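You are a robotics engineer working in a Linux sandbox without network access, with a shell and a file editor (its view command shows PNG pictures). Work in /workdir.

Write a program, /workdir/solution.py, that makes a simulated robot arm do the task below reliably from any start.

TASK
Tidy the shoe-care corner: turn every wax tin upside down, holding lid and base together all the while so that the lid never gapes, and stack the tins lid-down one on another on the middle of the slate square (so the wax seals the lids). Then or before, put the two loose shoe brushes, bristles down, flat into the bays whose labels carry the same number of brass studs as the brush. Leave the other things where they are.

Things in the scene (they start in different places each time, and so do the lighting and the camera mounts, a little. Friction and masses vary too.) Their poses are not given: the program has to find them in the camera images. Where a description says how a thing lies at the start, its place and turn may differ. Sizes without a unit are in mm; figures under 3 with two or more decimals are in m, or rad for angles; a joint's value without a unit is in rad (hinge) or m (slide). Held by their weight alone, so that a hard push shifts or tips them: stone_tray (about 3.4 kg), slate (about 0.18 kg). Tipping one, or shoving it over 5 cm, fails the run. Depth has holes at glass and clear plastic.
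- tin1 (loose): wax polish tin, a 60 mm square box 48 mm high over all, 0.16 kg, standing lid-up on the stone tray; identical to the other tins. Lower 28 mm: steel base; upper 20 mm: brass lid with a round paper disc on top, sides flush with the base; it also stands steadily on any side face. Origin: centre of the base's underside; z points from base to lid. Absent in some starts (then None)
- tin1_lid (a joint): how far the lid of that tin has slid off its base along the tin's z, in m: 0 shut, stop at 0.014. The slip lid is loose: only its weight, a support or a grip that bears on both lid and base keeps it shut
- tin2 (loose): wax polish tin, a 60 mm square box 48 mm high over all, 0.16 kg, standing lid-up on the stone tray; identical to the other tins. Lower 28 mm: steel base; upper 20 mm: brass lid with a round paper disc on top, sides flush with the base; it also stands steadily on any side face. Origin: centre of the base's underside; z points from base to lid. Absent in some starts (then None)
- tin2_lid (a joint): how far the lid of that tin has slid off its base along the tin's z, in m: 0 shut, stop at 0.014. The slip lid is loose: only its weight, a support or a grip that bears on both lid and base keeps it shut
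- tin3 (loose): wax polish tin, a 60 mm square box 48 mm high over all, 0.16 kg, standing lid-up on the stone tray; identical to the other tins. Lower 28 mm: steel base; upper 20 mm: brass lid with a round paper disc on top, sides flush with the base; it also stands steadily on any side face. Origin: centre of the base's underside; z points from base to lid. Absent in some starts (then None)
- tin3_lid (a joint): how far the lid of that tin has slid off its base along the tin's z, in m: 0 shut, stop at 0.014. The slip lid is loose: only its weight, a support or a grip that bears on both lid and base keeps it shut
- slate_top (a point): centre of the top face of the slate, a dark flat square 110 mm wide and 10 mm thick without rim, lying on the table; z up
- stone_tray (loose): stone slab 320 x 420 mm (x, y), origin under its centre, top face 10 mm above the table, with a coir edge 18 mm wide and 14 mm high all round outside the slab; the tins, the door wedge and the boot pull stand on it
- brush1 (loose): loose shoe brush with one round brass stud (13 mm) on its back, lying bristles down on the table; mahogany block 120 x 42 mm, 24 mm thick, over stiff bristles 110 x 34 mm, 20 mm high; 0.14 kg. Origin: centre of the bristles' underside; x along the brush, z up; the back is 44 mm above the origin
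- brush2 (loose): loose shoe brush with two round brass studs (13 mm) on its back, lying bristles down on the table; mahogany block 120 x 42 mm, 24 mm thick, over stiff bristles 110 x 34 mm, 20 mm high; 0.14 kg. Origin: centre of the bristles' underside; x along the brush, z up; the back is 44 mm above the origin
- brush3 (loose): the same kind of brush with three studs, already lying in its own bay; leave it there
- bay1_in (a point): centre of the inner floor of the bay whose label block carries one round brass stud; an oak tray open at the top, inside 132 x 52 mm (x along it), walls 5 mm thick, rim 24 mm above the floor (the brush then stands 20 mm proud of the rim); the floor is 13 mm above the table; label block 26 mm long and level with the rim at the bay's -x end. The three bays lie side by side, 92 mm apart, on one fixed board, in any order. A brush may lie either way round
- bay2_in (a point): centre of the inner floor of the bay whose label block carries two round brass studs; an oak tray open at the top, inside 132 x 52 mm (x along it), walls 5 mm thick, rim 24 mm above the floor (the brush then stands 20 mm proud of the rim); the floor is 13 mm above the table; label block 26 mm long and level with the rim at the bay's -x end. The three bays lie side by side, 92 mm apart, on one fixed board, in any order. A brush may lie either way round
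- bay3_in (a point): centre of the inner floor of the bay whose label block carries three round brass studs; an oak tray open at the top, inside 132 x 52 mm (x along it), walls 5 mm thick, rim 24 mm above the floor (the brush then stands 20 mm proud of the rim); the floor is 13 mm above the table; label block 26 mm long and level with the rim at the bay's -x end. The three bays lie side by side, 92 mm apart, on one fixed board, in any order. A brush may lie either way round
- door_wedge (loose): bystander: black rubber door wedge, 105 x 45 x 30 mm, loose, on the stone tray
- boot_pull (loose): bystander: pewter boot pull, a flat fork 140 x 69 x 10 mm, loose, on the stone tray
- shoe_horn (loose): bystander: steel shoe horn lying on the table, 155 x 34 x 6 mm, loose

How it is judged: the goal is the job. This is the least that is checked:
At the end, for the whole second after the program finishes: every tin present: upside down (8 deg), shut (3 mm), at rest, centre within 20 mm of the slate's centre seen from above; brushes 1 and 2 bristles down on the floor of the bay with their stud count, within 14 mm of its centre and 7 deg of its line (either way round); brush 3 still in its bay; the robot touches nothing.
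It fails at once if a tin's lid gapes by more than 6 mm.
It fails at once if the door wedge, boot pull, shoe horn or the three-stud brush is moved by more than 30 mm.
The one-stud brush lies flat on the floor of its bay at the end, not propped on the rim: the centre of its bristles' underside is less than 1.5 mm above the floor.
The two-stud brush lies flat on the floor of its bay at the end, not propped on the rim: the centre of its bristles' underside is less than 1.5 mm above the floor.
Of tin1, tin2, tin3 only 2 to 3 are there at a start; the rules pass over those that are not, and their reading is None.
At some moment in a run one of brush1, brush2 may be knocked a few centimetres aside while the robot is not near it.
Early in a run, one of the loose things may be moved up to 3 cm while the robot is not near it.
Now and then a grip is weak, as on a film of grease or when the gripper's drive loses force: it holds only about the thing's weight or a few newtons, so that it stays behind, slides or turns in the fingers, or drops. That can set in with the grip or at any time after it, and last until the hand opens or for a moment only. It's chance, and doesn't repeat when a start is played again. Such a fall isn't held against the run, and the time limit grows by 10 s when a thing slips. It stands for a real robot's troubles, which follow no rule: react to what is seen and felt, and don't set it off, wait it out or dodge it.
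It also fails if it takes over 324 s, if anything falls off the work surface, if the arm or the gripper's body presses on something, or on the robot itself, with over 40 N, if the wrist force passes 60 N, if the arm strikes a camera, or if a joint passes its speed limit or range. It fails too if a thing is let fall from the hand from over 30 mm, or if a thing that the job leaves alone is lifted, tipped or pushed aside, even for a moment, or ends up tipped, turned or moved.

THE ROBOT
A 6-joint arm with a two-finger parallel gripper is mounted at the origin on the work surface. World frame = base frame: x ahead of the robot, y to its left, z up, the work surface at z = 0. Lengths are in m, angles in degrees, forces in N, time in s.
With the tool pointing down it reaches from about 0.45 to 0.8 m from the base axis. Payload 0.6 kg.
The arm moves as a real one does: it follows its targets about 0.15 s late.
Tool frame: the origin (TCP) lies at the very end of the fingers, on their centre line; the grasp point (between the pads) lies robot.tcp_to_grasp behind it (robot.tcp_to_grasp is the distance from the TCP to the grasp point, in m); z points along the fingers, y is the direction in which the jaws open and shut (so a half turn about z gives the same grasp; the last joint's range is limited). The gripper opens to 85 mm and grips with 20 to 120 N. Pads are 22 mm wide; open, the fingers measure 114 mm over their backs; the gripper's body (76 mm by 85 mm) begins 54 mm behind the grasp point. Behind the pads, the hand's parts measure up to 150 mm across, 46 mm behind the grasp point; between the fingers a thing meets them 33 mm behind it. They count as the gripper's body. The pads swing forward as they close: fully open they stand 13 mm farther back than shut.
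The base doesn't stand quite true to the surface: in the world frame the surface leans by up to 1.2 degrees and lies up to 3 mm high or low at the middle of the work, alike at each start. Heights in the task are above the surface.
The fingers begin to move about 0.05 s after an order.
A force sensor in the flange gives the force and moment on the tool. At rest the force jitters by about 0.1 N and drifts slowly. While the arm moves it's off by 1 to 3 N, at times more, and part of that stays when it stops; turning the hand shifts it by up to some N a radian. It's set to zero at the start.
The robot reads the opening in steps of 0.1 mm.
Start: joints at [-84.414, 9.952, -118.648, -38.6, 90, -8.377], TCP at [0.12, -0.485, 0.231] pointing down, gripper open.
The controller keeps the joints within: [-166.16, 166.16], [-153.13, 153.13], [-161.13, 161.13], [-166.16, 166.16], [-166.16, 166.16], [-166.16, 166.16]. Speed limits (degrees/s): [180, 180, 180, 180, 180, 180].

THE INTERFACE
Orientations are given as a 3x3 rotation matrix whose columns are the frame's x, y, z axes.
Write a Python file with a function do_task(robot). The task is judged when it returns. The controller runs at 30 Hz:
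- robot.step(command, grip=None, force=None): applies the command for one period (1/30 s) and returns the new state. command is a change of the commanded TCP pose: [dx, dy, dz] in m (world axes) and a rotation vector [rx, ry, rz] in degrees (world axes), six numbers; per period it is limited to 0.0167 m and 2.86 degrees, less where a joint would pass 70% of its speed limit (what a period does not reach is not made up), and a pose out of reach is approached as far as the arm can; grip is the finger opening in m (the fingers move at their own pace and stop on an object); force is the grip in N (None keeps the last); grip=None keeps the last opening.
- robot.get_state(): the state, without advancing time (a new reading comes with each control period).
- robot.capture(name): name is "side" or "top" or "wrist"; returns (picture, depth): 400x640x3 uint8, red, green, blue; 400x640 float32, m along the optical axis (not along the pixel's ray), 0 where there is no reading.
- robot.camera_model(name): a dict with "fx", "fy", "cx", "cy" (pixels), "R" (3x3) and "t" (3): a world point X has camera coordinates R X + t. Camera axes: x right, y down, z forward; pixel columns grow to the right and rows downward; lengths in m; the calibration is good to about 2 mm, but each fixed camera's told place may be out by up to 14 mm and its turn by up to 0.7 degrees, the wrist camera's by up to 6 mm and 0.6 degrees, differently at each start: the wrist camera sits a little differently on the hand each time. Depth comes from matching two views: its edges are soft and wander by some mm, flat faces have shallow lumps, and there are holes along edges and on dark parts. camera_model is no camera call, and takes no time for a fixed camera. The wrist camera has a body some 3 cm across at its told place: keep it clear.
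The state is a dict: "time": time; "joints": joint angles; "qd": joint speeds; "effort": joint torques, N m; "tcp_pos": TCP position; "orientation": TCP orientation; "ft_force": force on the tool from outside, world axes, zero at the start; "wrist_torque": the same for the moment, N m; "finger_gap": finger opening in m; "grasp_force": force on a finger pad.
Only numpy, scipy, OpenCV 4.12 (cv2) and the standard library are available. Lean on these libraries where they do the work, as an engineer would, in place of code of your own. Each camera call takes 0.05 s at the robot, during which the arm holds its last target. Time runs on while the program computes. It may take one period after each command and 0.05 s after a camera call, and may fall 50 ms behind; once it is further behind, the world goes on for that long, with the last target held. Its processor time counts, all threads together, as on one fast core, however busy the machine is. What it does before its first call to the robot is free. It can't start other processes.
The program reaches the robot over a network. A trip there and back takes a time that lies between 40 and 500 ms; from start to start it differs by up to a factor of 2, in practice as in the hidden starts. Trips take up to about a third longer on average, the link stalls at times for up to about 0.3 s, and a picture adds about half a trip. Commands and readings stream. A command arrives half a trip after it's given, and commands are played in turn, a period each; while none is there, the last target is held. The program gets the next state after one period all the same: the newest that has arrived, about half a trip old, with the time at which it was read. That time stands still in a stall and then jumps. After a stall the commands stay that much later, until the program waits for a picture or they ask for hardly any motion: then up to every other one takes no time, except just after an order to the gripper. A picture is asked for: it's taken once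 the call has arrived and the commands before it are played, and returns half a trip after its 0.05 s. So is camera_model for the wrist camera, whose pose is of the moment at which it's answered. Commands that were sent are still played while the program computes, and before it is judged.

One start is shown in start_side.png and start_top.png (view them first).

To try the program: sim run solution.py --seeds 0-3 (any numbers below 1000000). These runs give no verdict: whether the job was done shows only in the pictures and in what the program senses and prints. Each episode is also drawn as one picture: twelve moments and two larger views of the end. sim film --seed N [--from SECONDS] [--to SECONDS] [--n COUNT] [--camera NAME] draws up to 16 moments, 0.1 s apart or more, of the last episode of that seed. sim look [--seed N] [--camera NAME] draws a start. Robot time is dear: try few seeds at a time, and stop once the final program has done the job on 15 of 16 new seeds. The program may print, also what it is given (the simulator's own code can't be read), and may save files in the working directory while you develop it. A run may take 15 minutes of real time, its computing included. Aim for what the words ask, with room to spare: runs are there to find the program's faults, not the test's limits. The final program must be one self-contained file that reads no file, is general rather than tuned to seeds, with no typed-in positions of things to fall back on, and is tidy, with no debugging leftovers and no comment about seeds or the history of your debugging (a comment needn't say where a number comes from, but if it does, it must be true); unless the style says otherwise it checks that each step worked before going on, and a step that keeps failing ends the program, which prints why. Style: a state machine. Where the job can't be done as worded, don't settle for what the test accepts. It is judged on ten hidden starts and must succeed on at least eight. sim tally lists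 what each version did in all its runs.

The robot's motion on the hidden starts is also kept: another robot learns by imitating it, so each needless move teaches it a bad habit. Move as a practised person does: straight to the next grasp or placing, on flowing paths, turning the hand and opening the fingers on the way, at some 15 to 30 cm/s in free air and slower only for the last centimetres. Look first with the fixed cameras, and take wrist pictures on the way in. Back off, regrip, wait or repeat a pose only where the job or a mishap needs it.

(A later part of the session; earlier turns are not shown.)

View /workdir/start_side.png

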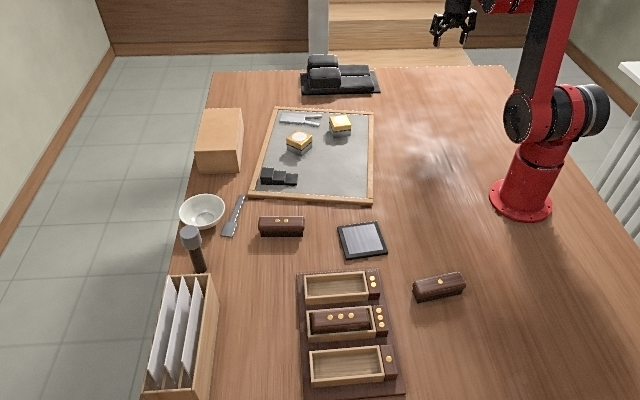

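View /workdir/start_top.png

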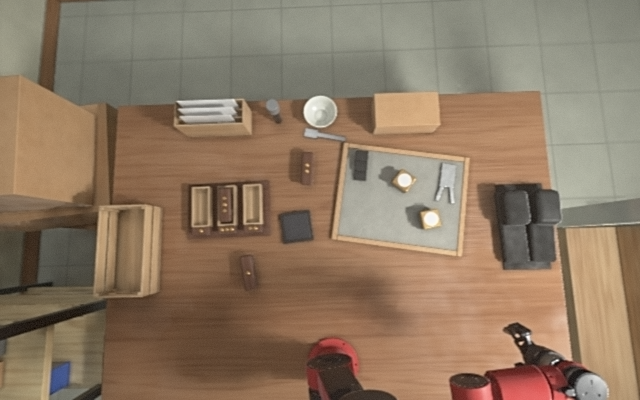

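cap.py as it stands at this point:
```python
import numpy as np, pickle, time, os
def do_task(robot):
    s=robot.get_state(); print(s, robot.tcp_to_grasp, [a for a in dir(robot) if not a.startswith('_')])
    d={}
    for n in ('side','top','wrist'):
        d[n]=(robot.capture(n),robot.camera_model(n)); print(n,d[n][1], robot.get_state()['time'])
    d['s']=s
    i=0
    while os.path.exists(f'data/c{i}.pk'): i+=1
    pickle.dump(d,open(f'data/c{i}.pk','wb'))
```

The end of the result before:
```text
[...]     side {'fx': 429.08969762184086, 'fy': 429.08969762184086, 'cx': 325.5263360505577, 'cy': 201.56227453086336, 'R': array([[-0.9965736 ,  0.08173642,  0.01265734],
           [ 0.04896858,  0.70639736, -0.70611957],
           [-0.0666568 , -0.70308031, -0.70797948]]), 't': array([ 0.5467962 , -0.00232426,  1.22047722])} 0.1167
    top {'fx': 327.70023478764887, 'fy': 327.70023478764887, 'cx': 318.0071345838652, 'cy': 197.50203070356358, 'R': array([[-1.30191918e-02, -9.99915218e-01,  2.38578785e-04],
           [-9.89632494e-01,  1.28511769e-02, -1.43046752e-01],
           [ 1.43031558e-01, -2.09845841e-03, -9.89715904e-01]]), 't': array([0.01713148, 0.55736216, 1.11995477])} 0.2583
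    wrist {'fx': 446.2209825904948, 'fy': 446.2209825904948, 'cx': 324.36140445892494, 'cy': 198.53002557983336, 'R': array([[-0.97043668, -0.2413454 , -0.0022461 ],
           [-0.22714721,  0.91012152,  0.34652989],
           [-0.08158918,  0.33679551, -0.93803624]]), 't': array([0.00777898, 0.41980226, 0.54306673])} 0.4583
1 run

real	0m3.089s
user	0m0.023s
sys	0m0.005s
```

```bash
cd /workdir; sim run cap.py --seeds 1-11 | grep -E "^seed|'t':" | cut -c1-150 | head -20; ls data pics; cat > v.py <<'E'
import pickle,cv2,numpy as np
D=[pickle.load(open(f'data/c{i}.pk','rb')) for i in range(12)]
for n in ('top','side'):
    ims=[d[n][0][0][...,::-1] for d in D]
    cv2.imwrite(f'pics/all_{n}.png',np.vstack([np.hstack(ims[i*3:i*3+3]) for i in range(4)]))
cv2.imwrite('pics/w.png',D[0]['wrist'][0][0][...,::-1])
E
python3 v.py
```

View /workdir/pics/all_top.png

View /workdir/pics/all_side.png

View /workdir/pics/w.png

```text
seed 1: ran (1.85 s)
           [-0.0692088 , -0.70081995, -0.70997292]]), 't': array([ 0.54086717, -0.03210334,  1.24229059])} 0.125
           [ 0.1526511 ,  0.00688351, -0.98825617]]), 't': array([0.04505838, 0.54258742, 1.13276054])} 0.2833
           [-0.08155124,  0.33641792, -0.93817502]]), 't': array([0.00775119, 0.4200077 , 0.54308866])} 0.5167
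seed 2: ran (1.9 s)
           [-0.04048   , -0.69708475, -0.71584511]]), 't': array([ 0.57466595, -0.00886787,  1.24899921])} 0.1333
           [ 0.1513666 , -0.02181074, -0.98823704]]), 't': array([0.00477008, 0.56241966, 1.14571226])} 0.3083
           [-0.08156654,  0.33656986, -0.9381192 ]]), 't': array([0.00776547, 0.41993067, 0.54307477])} 0.5583
seed 3: ran (1.72 s)
           [-0.05893927, -0.72933658, -0.68161156]]), 't': array([0.53569587, 0.0168884 , 1.2391972 ])} 0.1
           [ 0.1177584 ,  0.00660856, -0.99302028]]), 't': array([0.01807026, 0.53556632, 1.16127793])} 0.225
           [-0.08156688,  0.33657956, -0.93811569]]), 't': array([0.00776532, 0.41992054, 0.54308011])} 0.4
seed 4: ran (1.7 s)
           [-0.09720771, -0.69007411, -0.71718086]]), 't': array([ 0.52353877, -0.01300369,  1.24868973])} 0.1
           [ 0.15439099,  0.01698222, -0.98786387]]), 't': array([0.02854813, 0.54820158, 1.13112376])} 0.225
           [-0.08154501,  0.33635584, -0.93819783]]), 't': array([0.00774527, 0.42003939, 0.54309277])} 0.3833
seed 5: ran (1.82 s)
           [-0.05306298, -0.70780788, -0.7044092 ]]), 't': array([ 0.54138426, -0.0079338 ,  1.23591095])} 0.1167
           [ 0.14031784, -0.01872059, -0.98992951]]), 't': array([0.02442492, 0.54155654, 1.12825579])} 0.2667
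           [-0.08156993,  0.33660469, -0.93810641]]), 't': array([0.00776801, 0.41991201, 0.54307423])} 0.4833
data:
c0.pk
c1.pk
c10.pk
c11.pk
c2.pk
c3.pk
c4.pk
c5.pk
c6.pk
c7.pk
c8.pk
c9.pk

pics:
```

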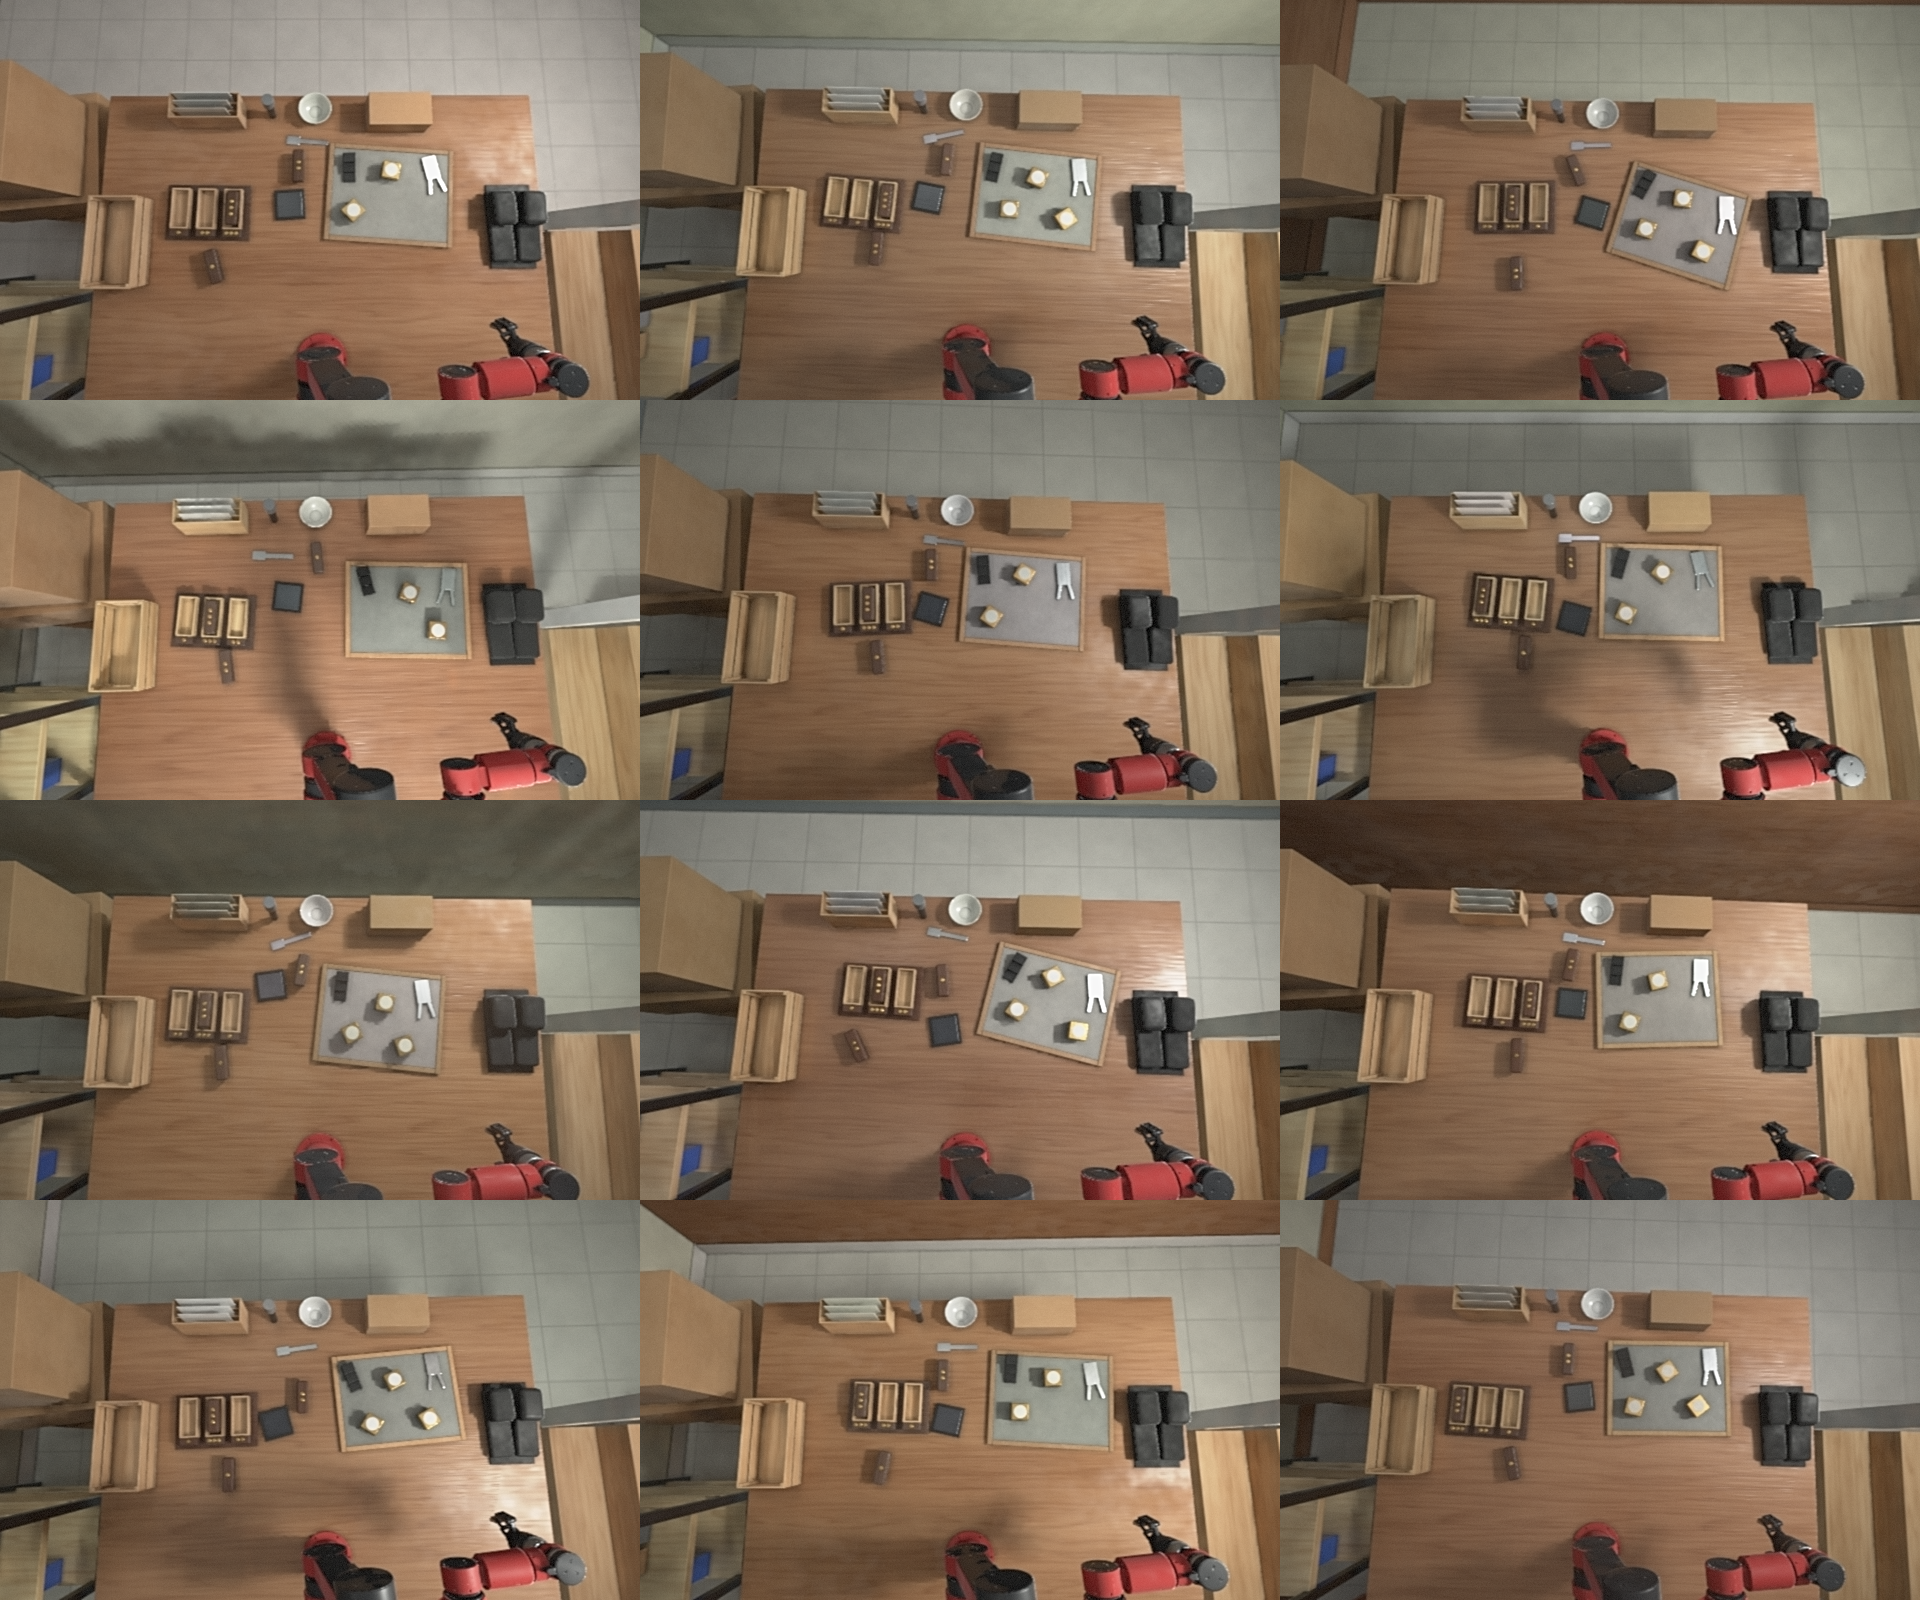

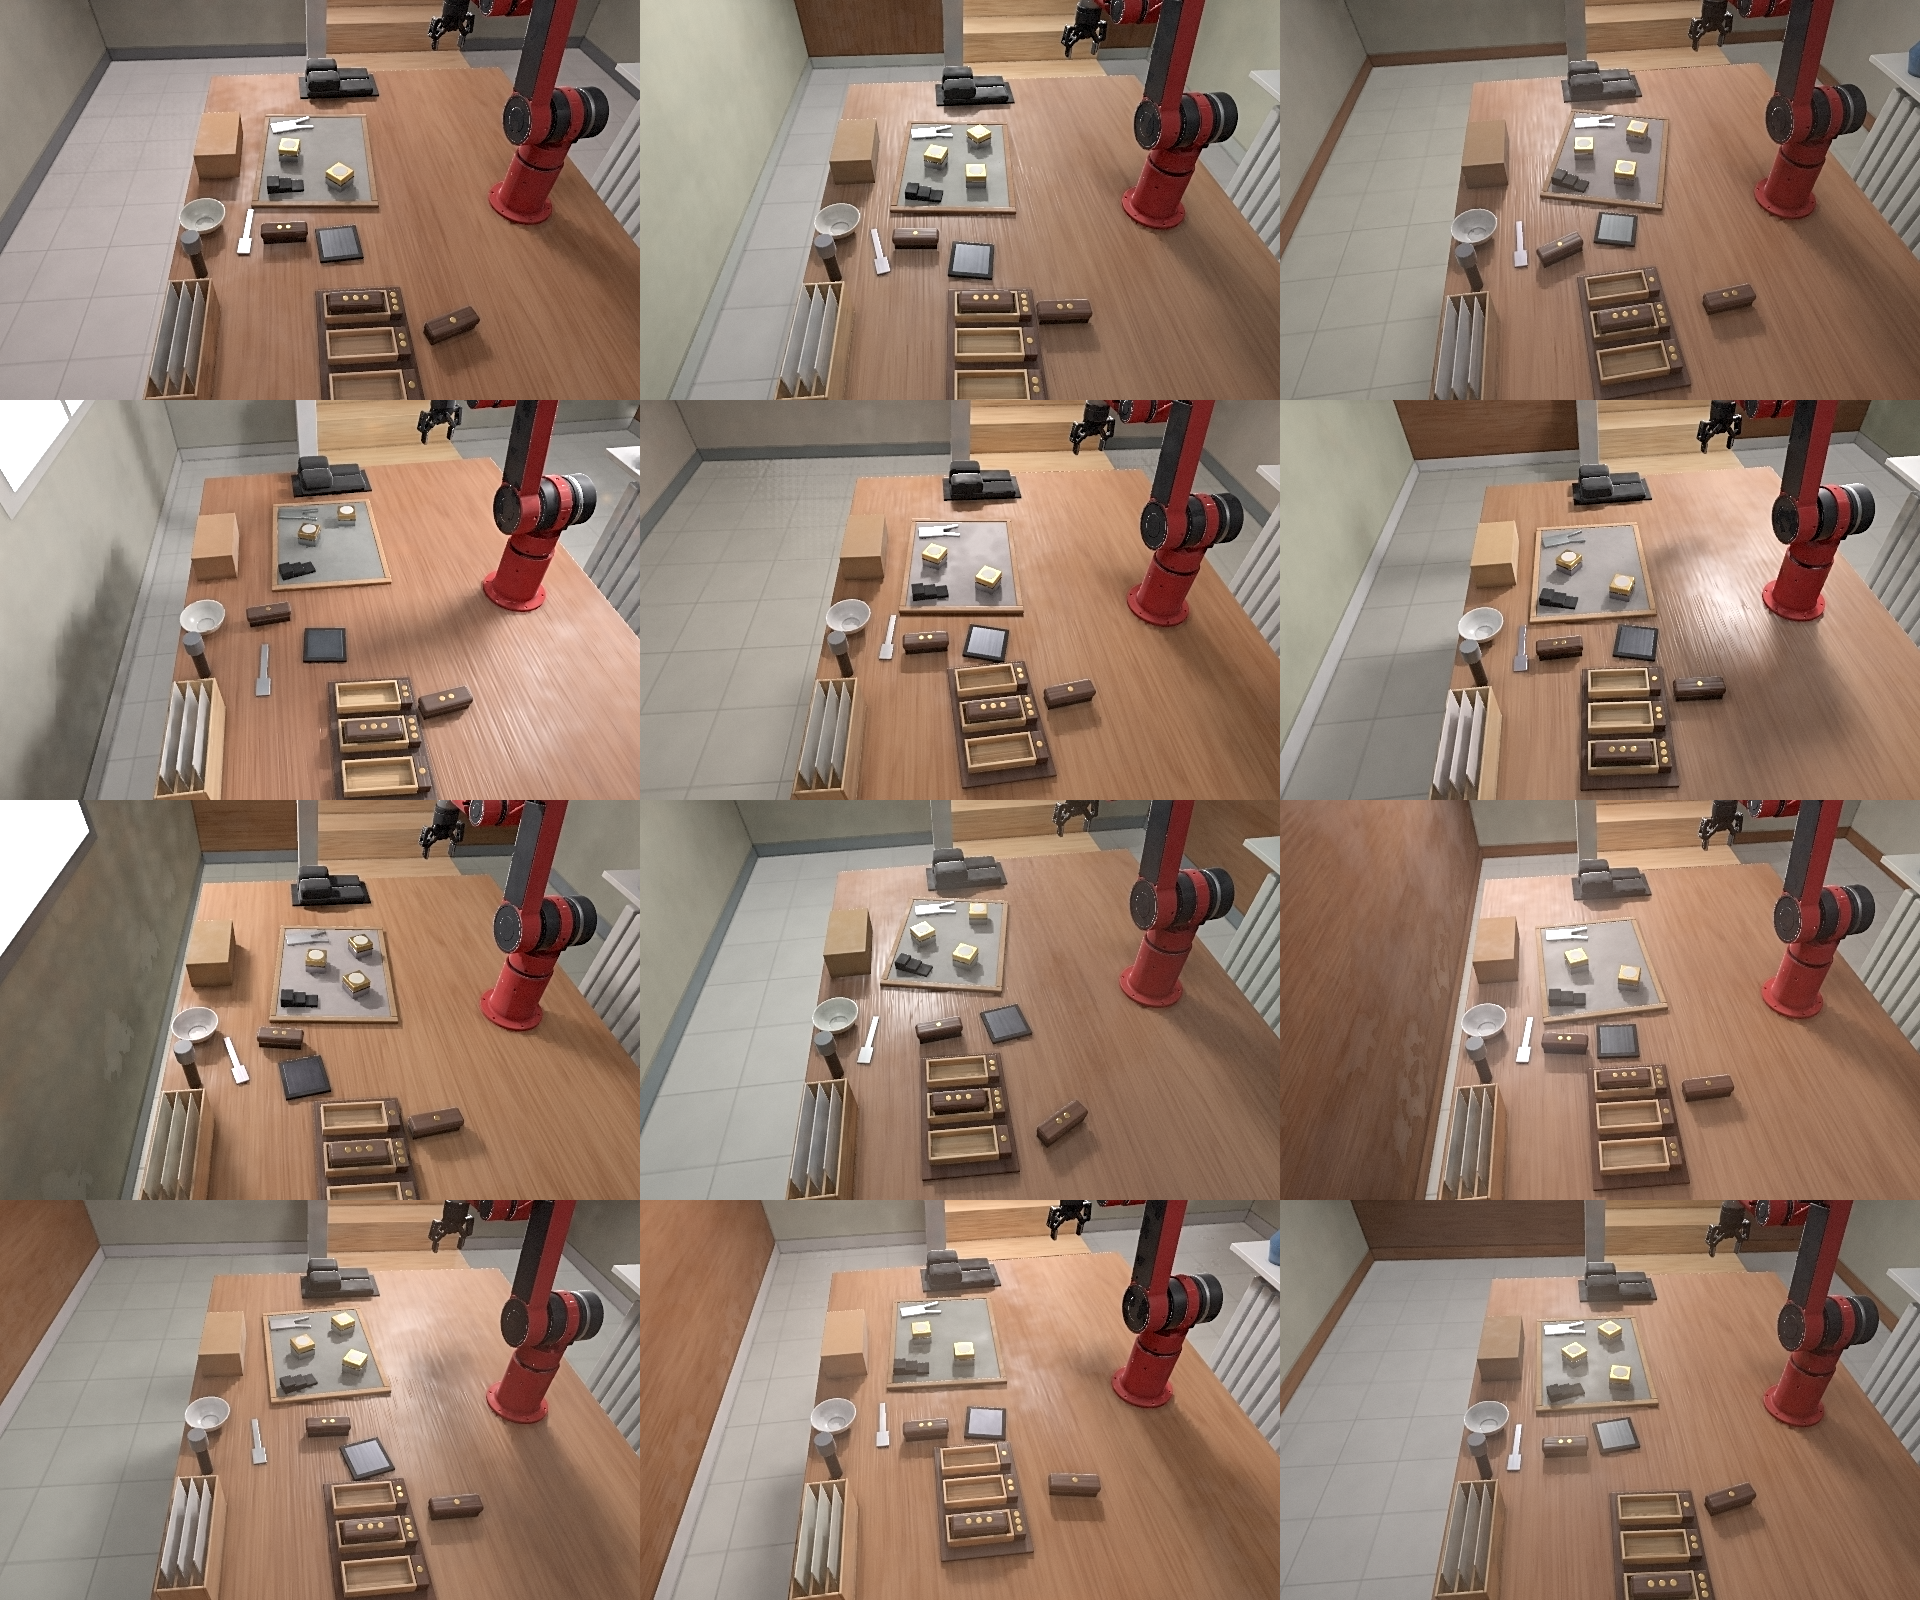

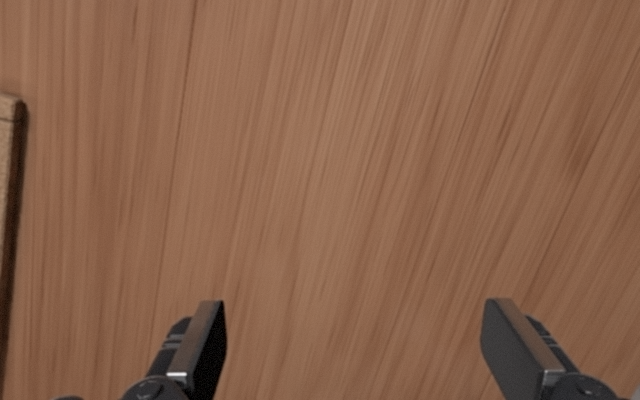

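```bash
cd /workdir; cat > ex1.py <<'E'
import numpy as np, pickle
from scipy.spatial.transform import Rotation as Ro
def do_task(robot):
    s=robot.get_state(); log=[]; caps=[]
    cur=[s['tcp_pos'].copy(), s['orientation'].copy()]
    def go(p,R,T,hold=20,cap=False,grip=None):
        p0,R0=cur[0].copy(),cur[1].copy(); rv=Ro.from_matrix(R@R0.T).as_rotvec(); n=int(T*30)
        for i in range(1,n+1+hold):
            u=min(i/n,1); u=u*u*(3-2*u)
            pp=p0+u*(np.array(p)-p0); RR=Ro.from_rotvec(u*rv).as_matrix()@R0
            c=np.r_[pp-cur[0],Ro.from_matrix(RR@cur[1].T).as_rotvec(degrees=True)]
            s=robot.step(c,grip=grip); cur[0],cur[1]=pp,RR; log.append((pp,RR,s))
        print(np.round(p,3),np.round(1000*(s['tcp_pos']-p),1),np.round(Ro.from_matrix(s['orientation']@R.T).as_rotvec(degrees=True),2),np.round(s['joints'],1),np.round(s['ft_force'],1))
        if cap: caps.append((robot.capture('wrist'),robot.camera_model('wrist'),robot.get_state(),robot.capture('side')[0]))
    D=np.array([[1,0,0],[0,-1,0],[0,0,-1.]])
    def E(yaw,tilt): return Ro.from_euler('z',yaw,degrees=True).as_matrix()@D@Ro.from_euler('y',tilt,degrees=True).as_matrix()
    go(cur[0],cur[1],0.5)
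    go([.5,-.25,.2],E(0,0),2.5,cap=True)
    go([.55,-.2,.15],E(0,40),1.5,cap=True)
    go([.55,-.2,.15],E(0,-40),2,cap=True)
    go([.55,-.2,.18],E(-80,-40),2,cap=True,grip=0.06)
    go([.55,-.2,.18],E(-80,40),2,cap=True,grip=0.04)
    go([.55,.1,.15],E(0,0),2.5,cap=True,grip=0.0)
    go([.52,.35,.18],E(0,0),2,cap=True,grip=0.085)
    go([.3,.3,.12],E(0,0),2,cap=True)
    go([.7,.05,.12],E(0,0),2.5,cap=True)
    pickle.dump((log,caps),open('data/ex1.pk','wb'))
E
time sim run ex1.py --seeds 1; ls pics
```

```text
seed 1: ran (31.02 s)
  peaks (forces smoothed over 0.04 s; joint_speed as a share of its limit): {'wrist_N': 0.79, 'joint_speed': 0.63}
  printed:
    [ 0.12  -0.48   0.223] [-0.   0.1 -0.2] [ 0.03  0.   -0.  ] [ -84.4   10.3 -119.2  -38.3   90.    -8.4] [-0.1  0.5 -0.2]
    [ 0.5  -0.25  0.2 ] [ 0.4 -5.5  7.9] [-0.17 -1.15 -0.02] [ -34.7   20.9 -110.1  -42.    90.5  -34.7] [ 1.4  8.5 -0.1]
    [ 0.55 -0.2   0.15] [ 0.8 -5.6  8.3] [-0.17 -1.2  -0.11] [ -36.6   54.5 -129.4 -129.1  112.9  -29.2] [-2.2  8.7  2.6]
    [ 0.55 -0.2   0.15] [ 0.2 -5.3  7.6] [-0.11 -1.12  0.09] [-22.1  50.1 -51.3  25.3  76.2 -17.6] [ 3.4  8.4 -5.2]
    [ 0.55 -0.2   0.18] [ 0.5 -5.4  7.9] [-1.15 -0.06  0.11] [-37.3  38.2 -71.4  11.2 115.   35.6] [ 0.1 -1.3 -4.7]
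    [ 0.55 -0.2   0.18] [ 0.6 -5.5  8.2] [-1.14 -0.12 -0.12] [ -13.8   40.1 -120.4  -89.8   52.9   59.7] [-1.6  4.8  2.7]
    [0.55 0.1  0.15] [ 0.4 -5.5  7.9] [-0.17 -1.14 -0.01] [   2.4   26.8 -114.4  -52.4   89.8    2.3] [2.2 7.7 0. ]
    [0.52 0.35 0.18] [ 0.5 -5.5  7.9] [-0.18 -1.15 -0.02] [ 27.1  31.1 -97.7 -39.8  89.3  27. ] [2.1 8.  0.2]
    [0.3  0.3  0.12] [ 0.7 -5.3  8.1] [-0.15 -1.18 -0.01] [  35.    18.5 -143.3  -72.6   89.2   34.9] [2.9 8.4 0. ]
    [0.7  0.05 0.12] [ 0.1 -5.4  7. ] [-0.17 -1.06 -0.  ] [ -2.2  47.  -81.7 -39.7  89.9  -2.3] [ 1.9  8.8 -0.6]
seed 1 drawn, picture: /workdir/pics/film_13_1.png
1 run
all_side.png
all_top.png
film_13_1.png
w.png

real	0m23.769s
user	0m0.023s
sys	0m0.004s
```

View /workdir/pics/film_13_1.png

```bash
cd /workdir; cat > fit.py <<'E'
import numpy as np,pickle,cv2
from scipy.spatial.transform import Rotation as Ro
from scipy.optimize import least_squares
np.set_printoptions(precision=4,suppress=True,linewidth=200)
log,caps=pickle.load(open('data/ex1.pk','rb'))
S=[l[2] for l in log[::6]]
Q=np.radians([s['joints'] for s in S]);P=np.array([s['tcp_pos'] for s in S]);R=np.array([s['orientation'] for s in S])
def fk(x,Q):
    Rr=np.tile(np.eye(3),(len(Q),1,1));p=np.zeros((len(Q),3))
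    for i in range(6):
        w=x[6*i:6*i+3];w=w/np.linalg.norm(w);c=x[6*i+3:6*i+6]
        Ri=Ro.from_rotvec(Q[:,i:i+1]*w).as_matrix()
        p=p+np.einsum('nij,nj->ni',Rr,c-Ri@c);Rr=Rr@Ri
    return p+Rr@x[36:39],Rr@Ro.from_rotvec(x[39:42]).as_matrix()
def res(x):
    p,r=fk(x,Q); return np.r_[(p-P).ravel(),0.3*(r-R).ravel(),[1e-2*(np.linalg.norm(x[6*i:6*i+3])-1) for i in range(6)],[1e-2*x[6*i:6*i+3]@x[6*i+3:6*i+6] for i in range(6)]]
best=None;rg=np.random.default_rng(0)
for k in range(12):
    x=rg.normal(size=42)*.3;x[:3]=[0,0,1];x[6:9]=[0,1,0];x[12:15]=[0,-1,0];x[18:21]=[0,rg.choice([-1,1]),0]
    r=least_squares(res,x,max_nfev=60)
    if best is None or r.cost<best.cost:best=r
    if r.cost<1e-5:break
print(best.cost,best.x[:36].reshape(6,6),best.x[36:39],Ro.from_rotvec(best.x[39:]).as_matrix(),sep='\n')
for (im,d),m,s,sd in caps:
    c=-m['R'].T@m['t'];print(s['orientation'].T@(c-s['tcp_pos']),(s['orientation'].T@m['R'].T).ravel(),s['finger_gap'])
cv2.imwrite('pics/w.png',np.vstack([np.hstack([c[0][0][...,::-1] for c in caps[i*3:i*3+3]]) for i in range(3)]))
cv2.imwrite('pics/s.png',np.vstack([np.hstack([c[3][...,::-1] for c in caps[i*3:i*3+3]]) for i in range(3)]))
for l in log[35:135:3]: print(round(l[2]['time'],3),l[0],l[2]['tcp_pos'],l[2]['ft_force'])
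E
python3 fit.py
```

View /workdir/pics/w.png

View /workdir/pics/s.png

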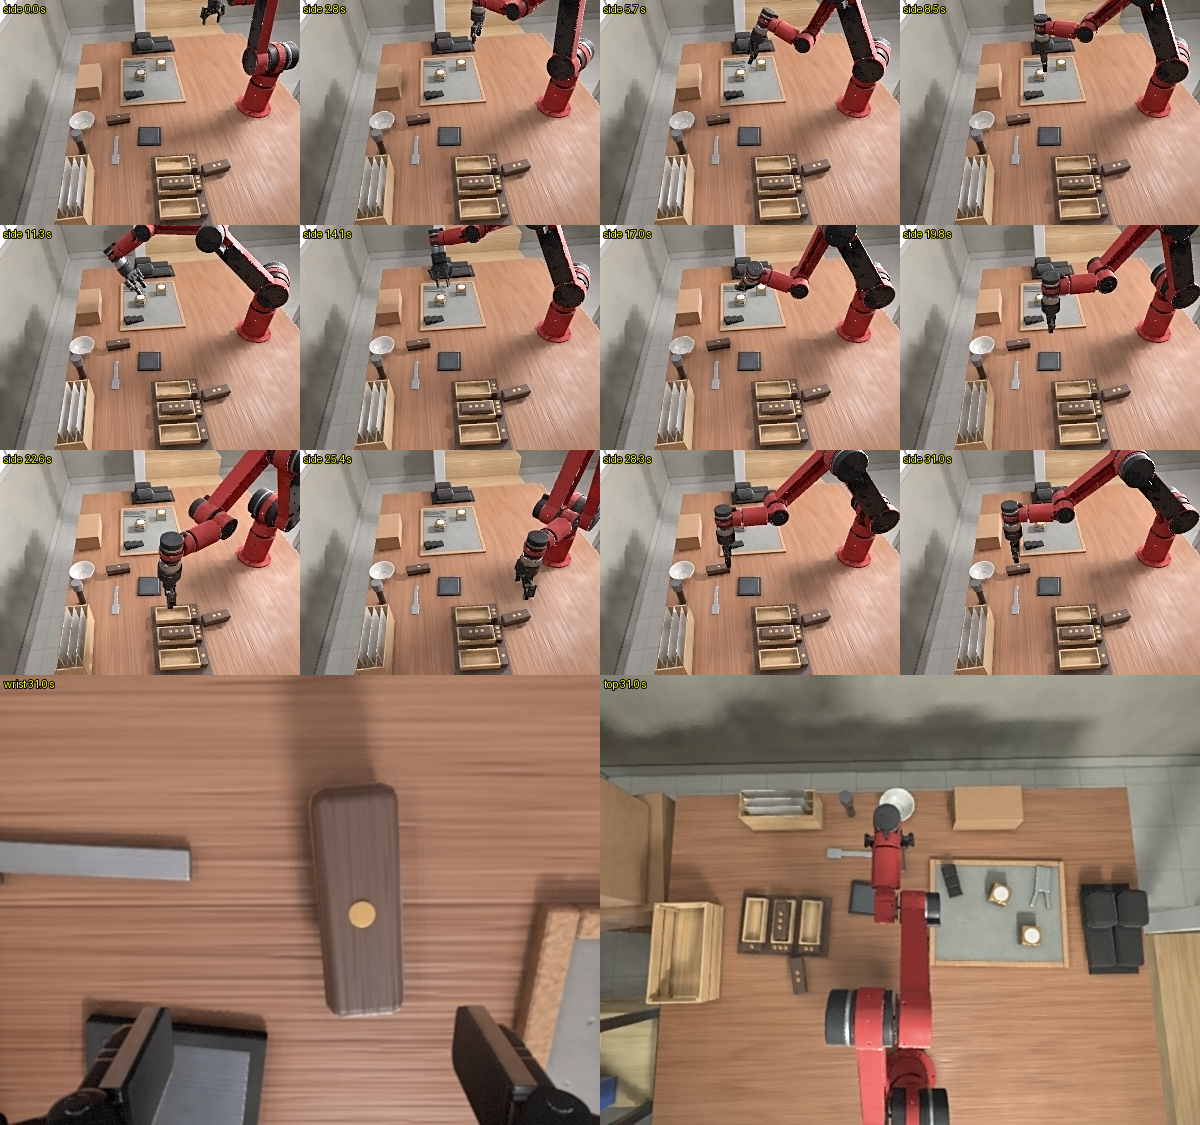

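```text
8.262804563012713e-30
[[-0.     -0.      1.     -0.      0.      0.    ]
 [ 0.      1.      0.     -0.     -0.      0.2916]
 [-0.     -1.     -0.     -0.     -0.      0.648 ]
 [ 0.      1.      0.     -0.     -0.      0.9347]
 [-0.     -0.      1.     -0.      0.0724  0.    ]
 [-0.     -1.      0.     -0.      0.      1.1438]]
[-0.     -0.1601  1.1438]
[[-0.0009 -1.     -0.    ]
 [ 0.      0.     -1.    ]
 [ 1.     -0.0009  0.    ]]
[ 0.0846 -0.0071 -0.1425] [ 0.0009 -0.945  -0.3271  1.      0.0006  0.001  -0.0008 -0.3271  0.945 ] 0.085428
[ 0.0846 -0.0071 -0.1425] [ 0.0009 -0.945  -0.3271  1.      0.0006  0.0011 -0.0008 -0.3271  0.945 ] 0.085428
[ 0.0846 -0.0071 -0.1425] [ 0.0009 -0.945  -0.3271  1.      0.0006  0.001  -0.0008 -0.3271  0.945 ] 0.085428
[ 0.0846 -0.0071 -0.1425] [ 0.0009 -0.945  -0.3271  1.      0.0006  0.001  -0.0008 -0.3271  0.945 ] 0.059976
[ 0.0846 -0.0071 -0.1425] [ 0.0009 -0.945  -0.3271  1.      0.0006  0.0011 -0.0008 -0.3271  0.945 ] 0.039942
[ 0.0846 -0.0071 -0.1425] [ 0.0009 -0.945  -0.3271  1.      0.0006  0.001  -0.0008 -0.3271  0.945 ] 0.0
[ 0.0846 -0.0071 -0.1425] [ 0.0009 -0.945  -0.3271  1.      0.0006  0.0011 -0.0008 -0.3271  0.945 ] 0.08505
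[ 0.0846 -0.0071 -0.1425] [ 0.0009 -0.945  -0.3271  1.      0.0006  0.001  -0.0008 -0.3271  0.945 ] 0.08505
[ 0.0846 -0.0071 -0.1425] [ 0.0009 -0.945  -0.3271  1.      0.0006  0.0011 -0.0008 -0.3271  0.945 ] 0.08505
1.167 [ 0.1199 -0.4798  0.2234] [ 0.1197 -0.4798  0.2233] [-0.2335  0.7474 -0.1578]
1.267 [ 0.1229 -0.478   0.2232] [ 0.1197 -0.4798  0.2232] [-0.0218  0.5421  0.2476]
1.367 [ 0.129  -0.4743  0.2228] [ 0.1199 -0.4798  0.2233] [-0.3978  0.4899  0.2523]
1.467 [ 0.1382 -0.4688  0.2223] [ 0.1228 -0.4802  0.2258] [ 0.0602  0.8022 -1.12  ]
1.567 [ 0.15   -0.4616  0.2215] [ 0.1287 -0.4787  0.2285] [-0.3333  0.64   -0.4869]
1.667 [ 0.1643 -0.453   0.2207] [ 0.1376 -0.4737  0.2286] [-1.2706  1.3935 -0.5678]
1.767 [ 0.1806 -0.4431  0.2197] [ 0.1492 -0.4673  0.2287] [-0.8815  1.1348 -0.0734]
1.867 [ 0.1987 -0.4322  0.2185] [ 0.1631 -0.4592  0.2283] [0.1268 1.2098 2.838 ]
1.967 [ 0.2183 -0.4203  0.2173] [ 0.179  -0.4496  0.2273] [0.4899 2.9124 0.4354]
2.067 [ 0.2392 -0.4077  0.2161] [ 0.1967 -0.439   0.2263] [ 0.5279  1.6591 -0.3274]
2.167 [ 0.2609 -0.3946  0.2147] [ 0.216  -0.4274  0.2252] [ 2.2274  2.7806 -1.3308]
2.267 [ 0.2833 -0.381   0.2133] [ 0.2365 -0.415   0.224 ] [2.7602 2.053  0.7814]
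2.367 [ 0.3061 -0.3673  0.2119] [ 0.2581 -0.4021  0.2235] [2.6103 3.3317 0.6948]
2.467 [ 0.3288 -0.3535  0.2105] [ 0.2802 -0.3886  0.2221] [2.1825 2.2599 0.1602]
2.567 [ 0.3514 -0.3399  0.2091] [ 0.3024 -0.3742  0.2198] [ 2.3493  4.2554 -1.6696]
2.667 [ 0.3734 -0.3265  0.2078] [ 0.3251 -0.3606  0.2186] [2.3286 4.6019 1.9885]
2.767 [ 0.3946 -0.3137  0.2065] [ 0.3475 -0.347   0.2172] [1.1717 5.0868 0.9845]
2.867 [ 0.4146 -0.3016  0.2053] [ 0.3695 -0.3336  0.2157] [ 2.7014  6.5317 -0.2175]
2.967 [ 0.4333 -0.2903  0.2041] [ 0.3907 -0.3207  0.2143] [1.1097 5.9293 0.1443]
3.067 [ 0.4502 -0.2801  0.2031] [ 0.4109 -0.3086  0.2132] [ 1.4386  6.1203 -0.5566]
3.167 [ 0.4652 -0.271   0.2021] [ 0.4299 -0.2973  0.2122] [2.1439 6.894  0.3135]
3.267 [ 0.4779 -0.2634  0.2014] [ 0.447  -0.2867  0.2109] [ 2.2448  7.5034 -0.7735]
3.367 [ 0.4879 -0.2573  0.2007] [ 0.4622 -0.2774  0.2098] [ 1.2891  7.488  -0.7584]
3.467 [ 0.4952 -0.2529  0.2003] [ 0.4753 -0.2697  0.209 ] [2.3985 7.9673 0.0986]
3.567 [ 0.4992 -0.2505  0.2   ] [ 0.4859 -0.2637  0.2085] [ 1.3197  7.7164 -1.2674]
3.667 [ 0.5  -0.25  0.2 ] [ 0.4935 -0.2593  0.208 ] [ 1.6232  8.521  -0.5319]
3.767 [ 0.5  -0.25  0.2 ] [ 0.498  -0.2567  0.2078] [ 2.1135  9.2732 -0.9072]
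3.867 [ 0.5  -0.25  0.2 ] [ 0.4996 -0.2558  0.2078] [ 1.5773  8.5128 -0.4668]
3.967 [ 0.5  -0.25  0.2 ] [ 0.5001 -0.2557  0.2079] [1.8851 8.3475 0.0064]
4.067 [ 0.5  -0.25  0.2 ] [ 0.5002 -0.2557  0.2079] [1.8662 8.6248 0.1442]
4.167 [ 0.5  -0.25  0.2 ] [ 0.5003 -0.2556  0.2079] [ 1.4129  8.4549 -0.1954]
4.267 [ 0.5  -0.25  0.2 ] [ 0.5004 -0.2555  0.2079] [ 1.5799  8.3242 -0.0614]
4.767 [ 0.5003 -0.2497  0.1997] [ 0.5005 -0.2554  0.2079] [ 1.3905  8.7466 -0.3909]
4.867 [ 0.5017 -0.2483  0.1983] [ 0.5005 -0.2554  0.2079] [ 1.5899  8.2999 -0.2883]
```

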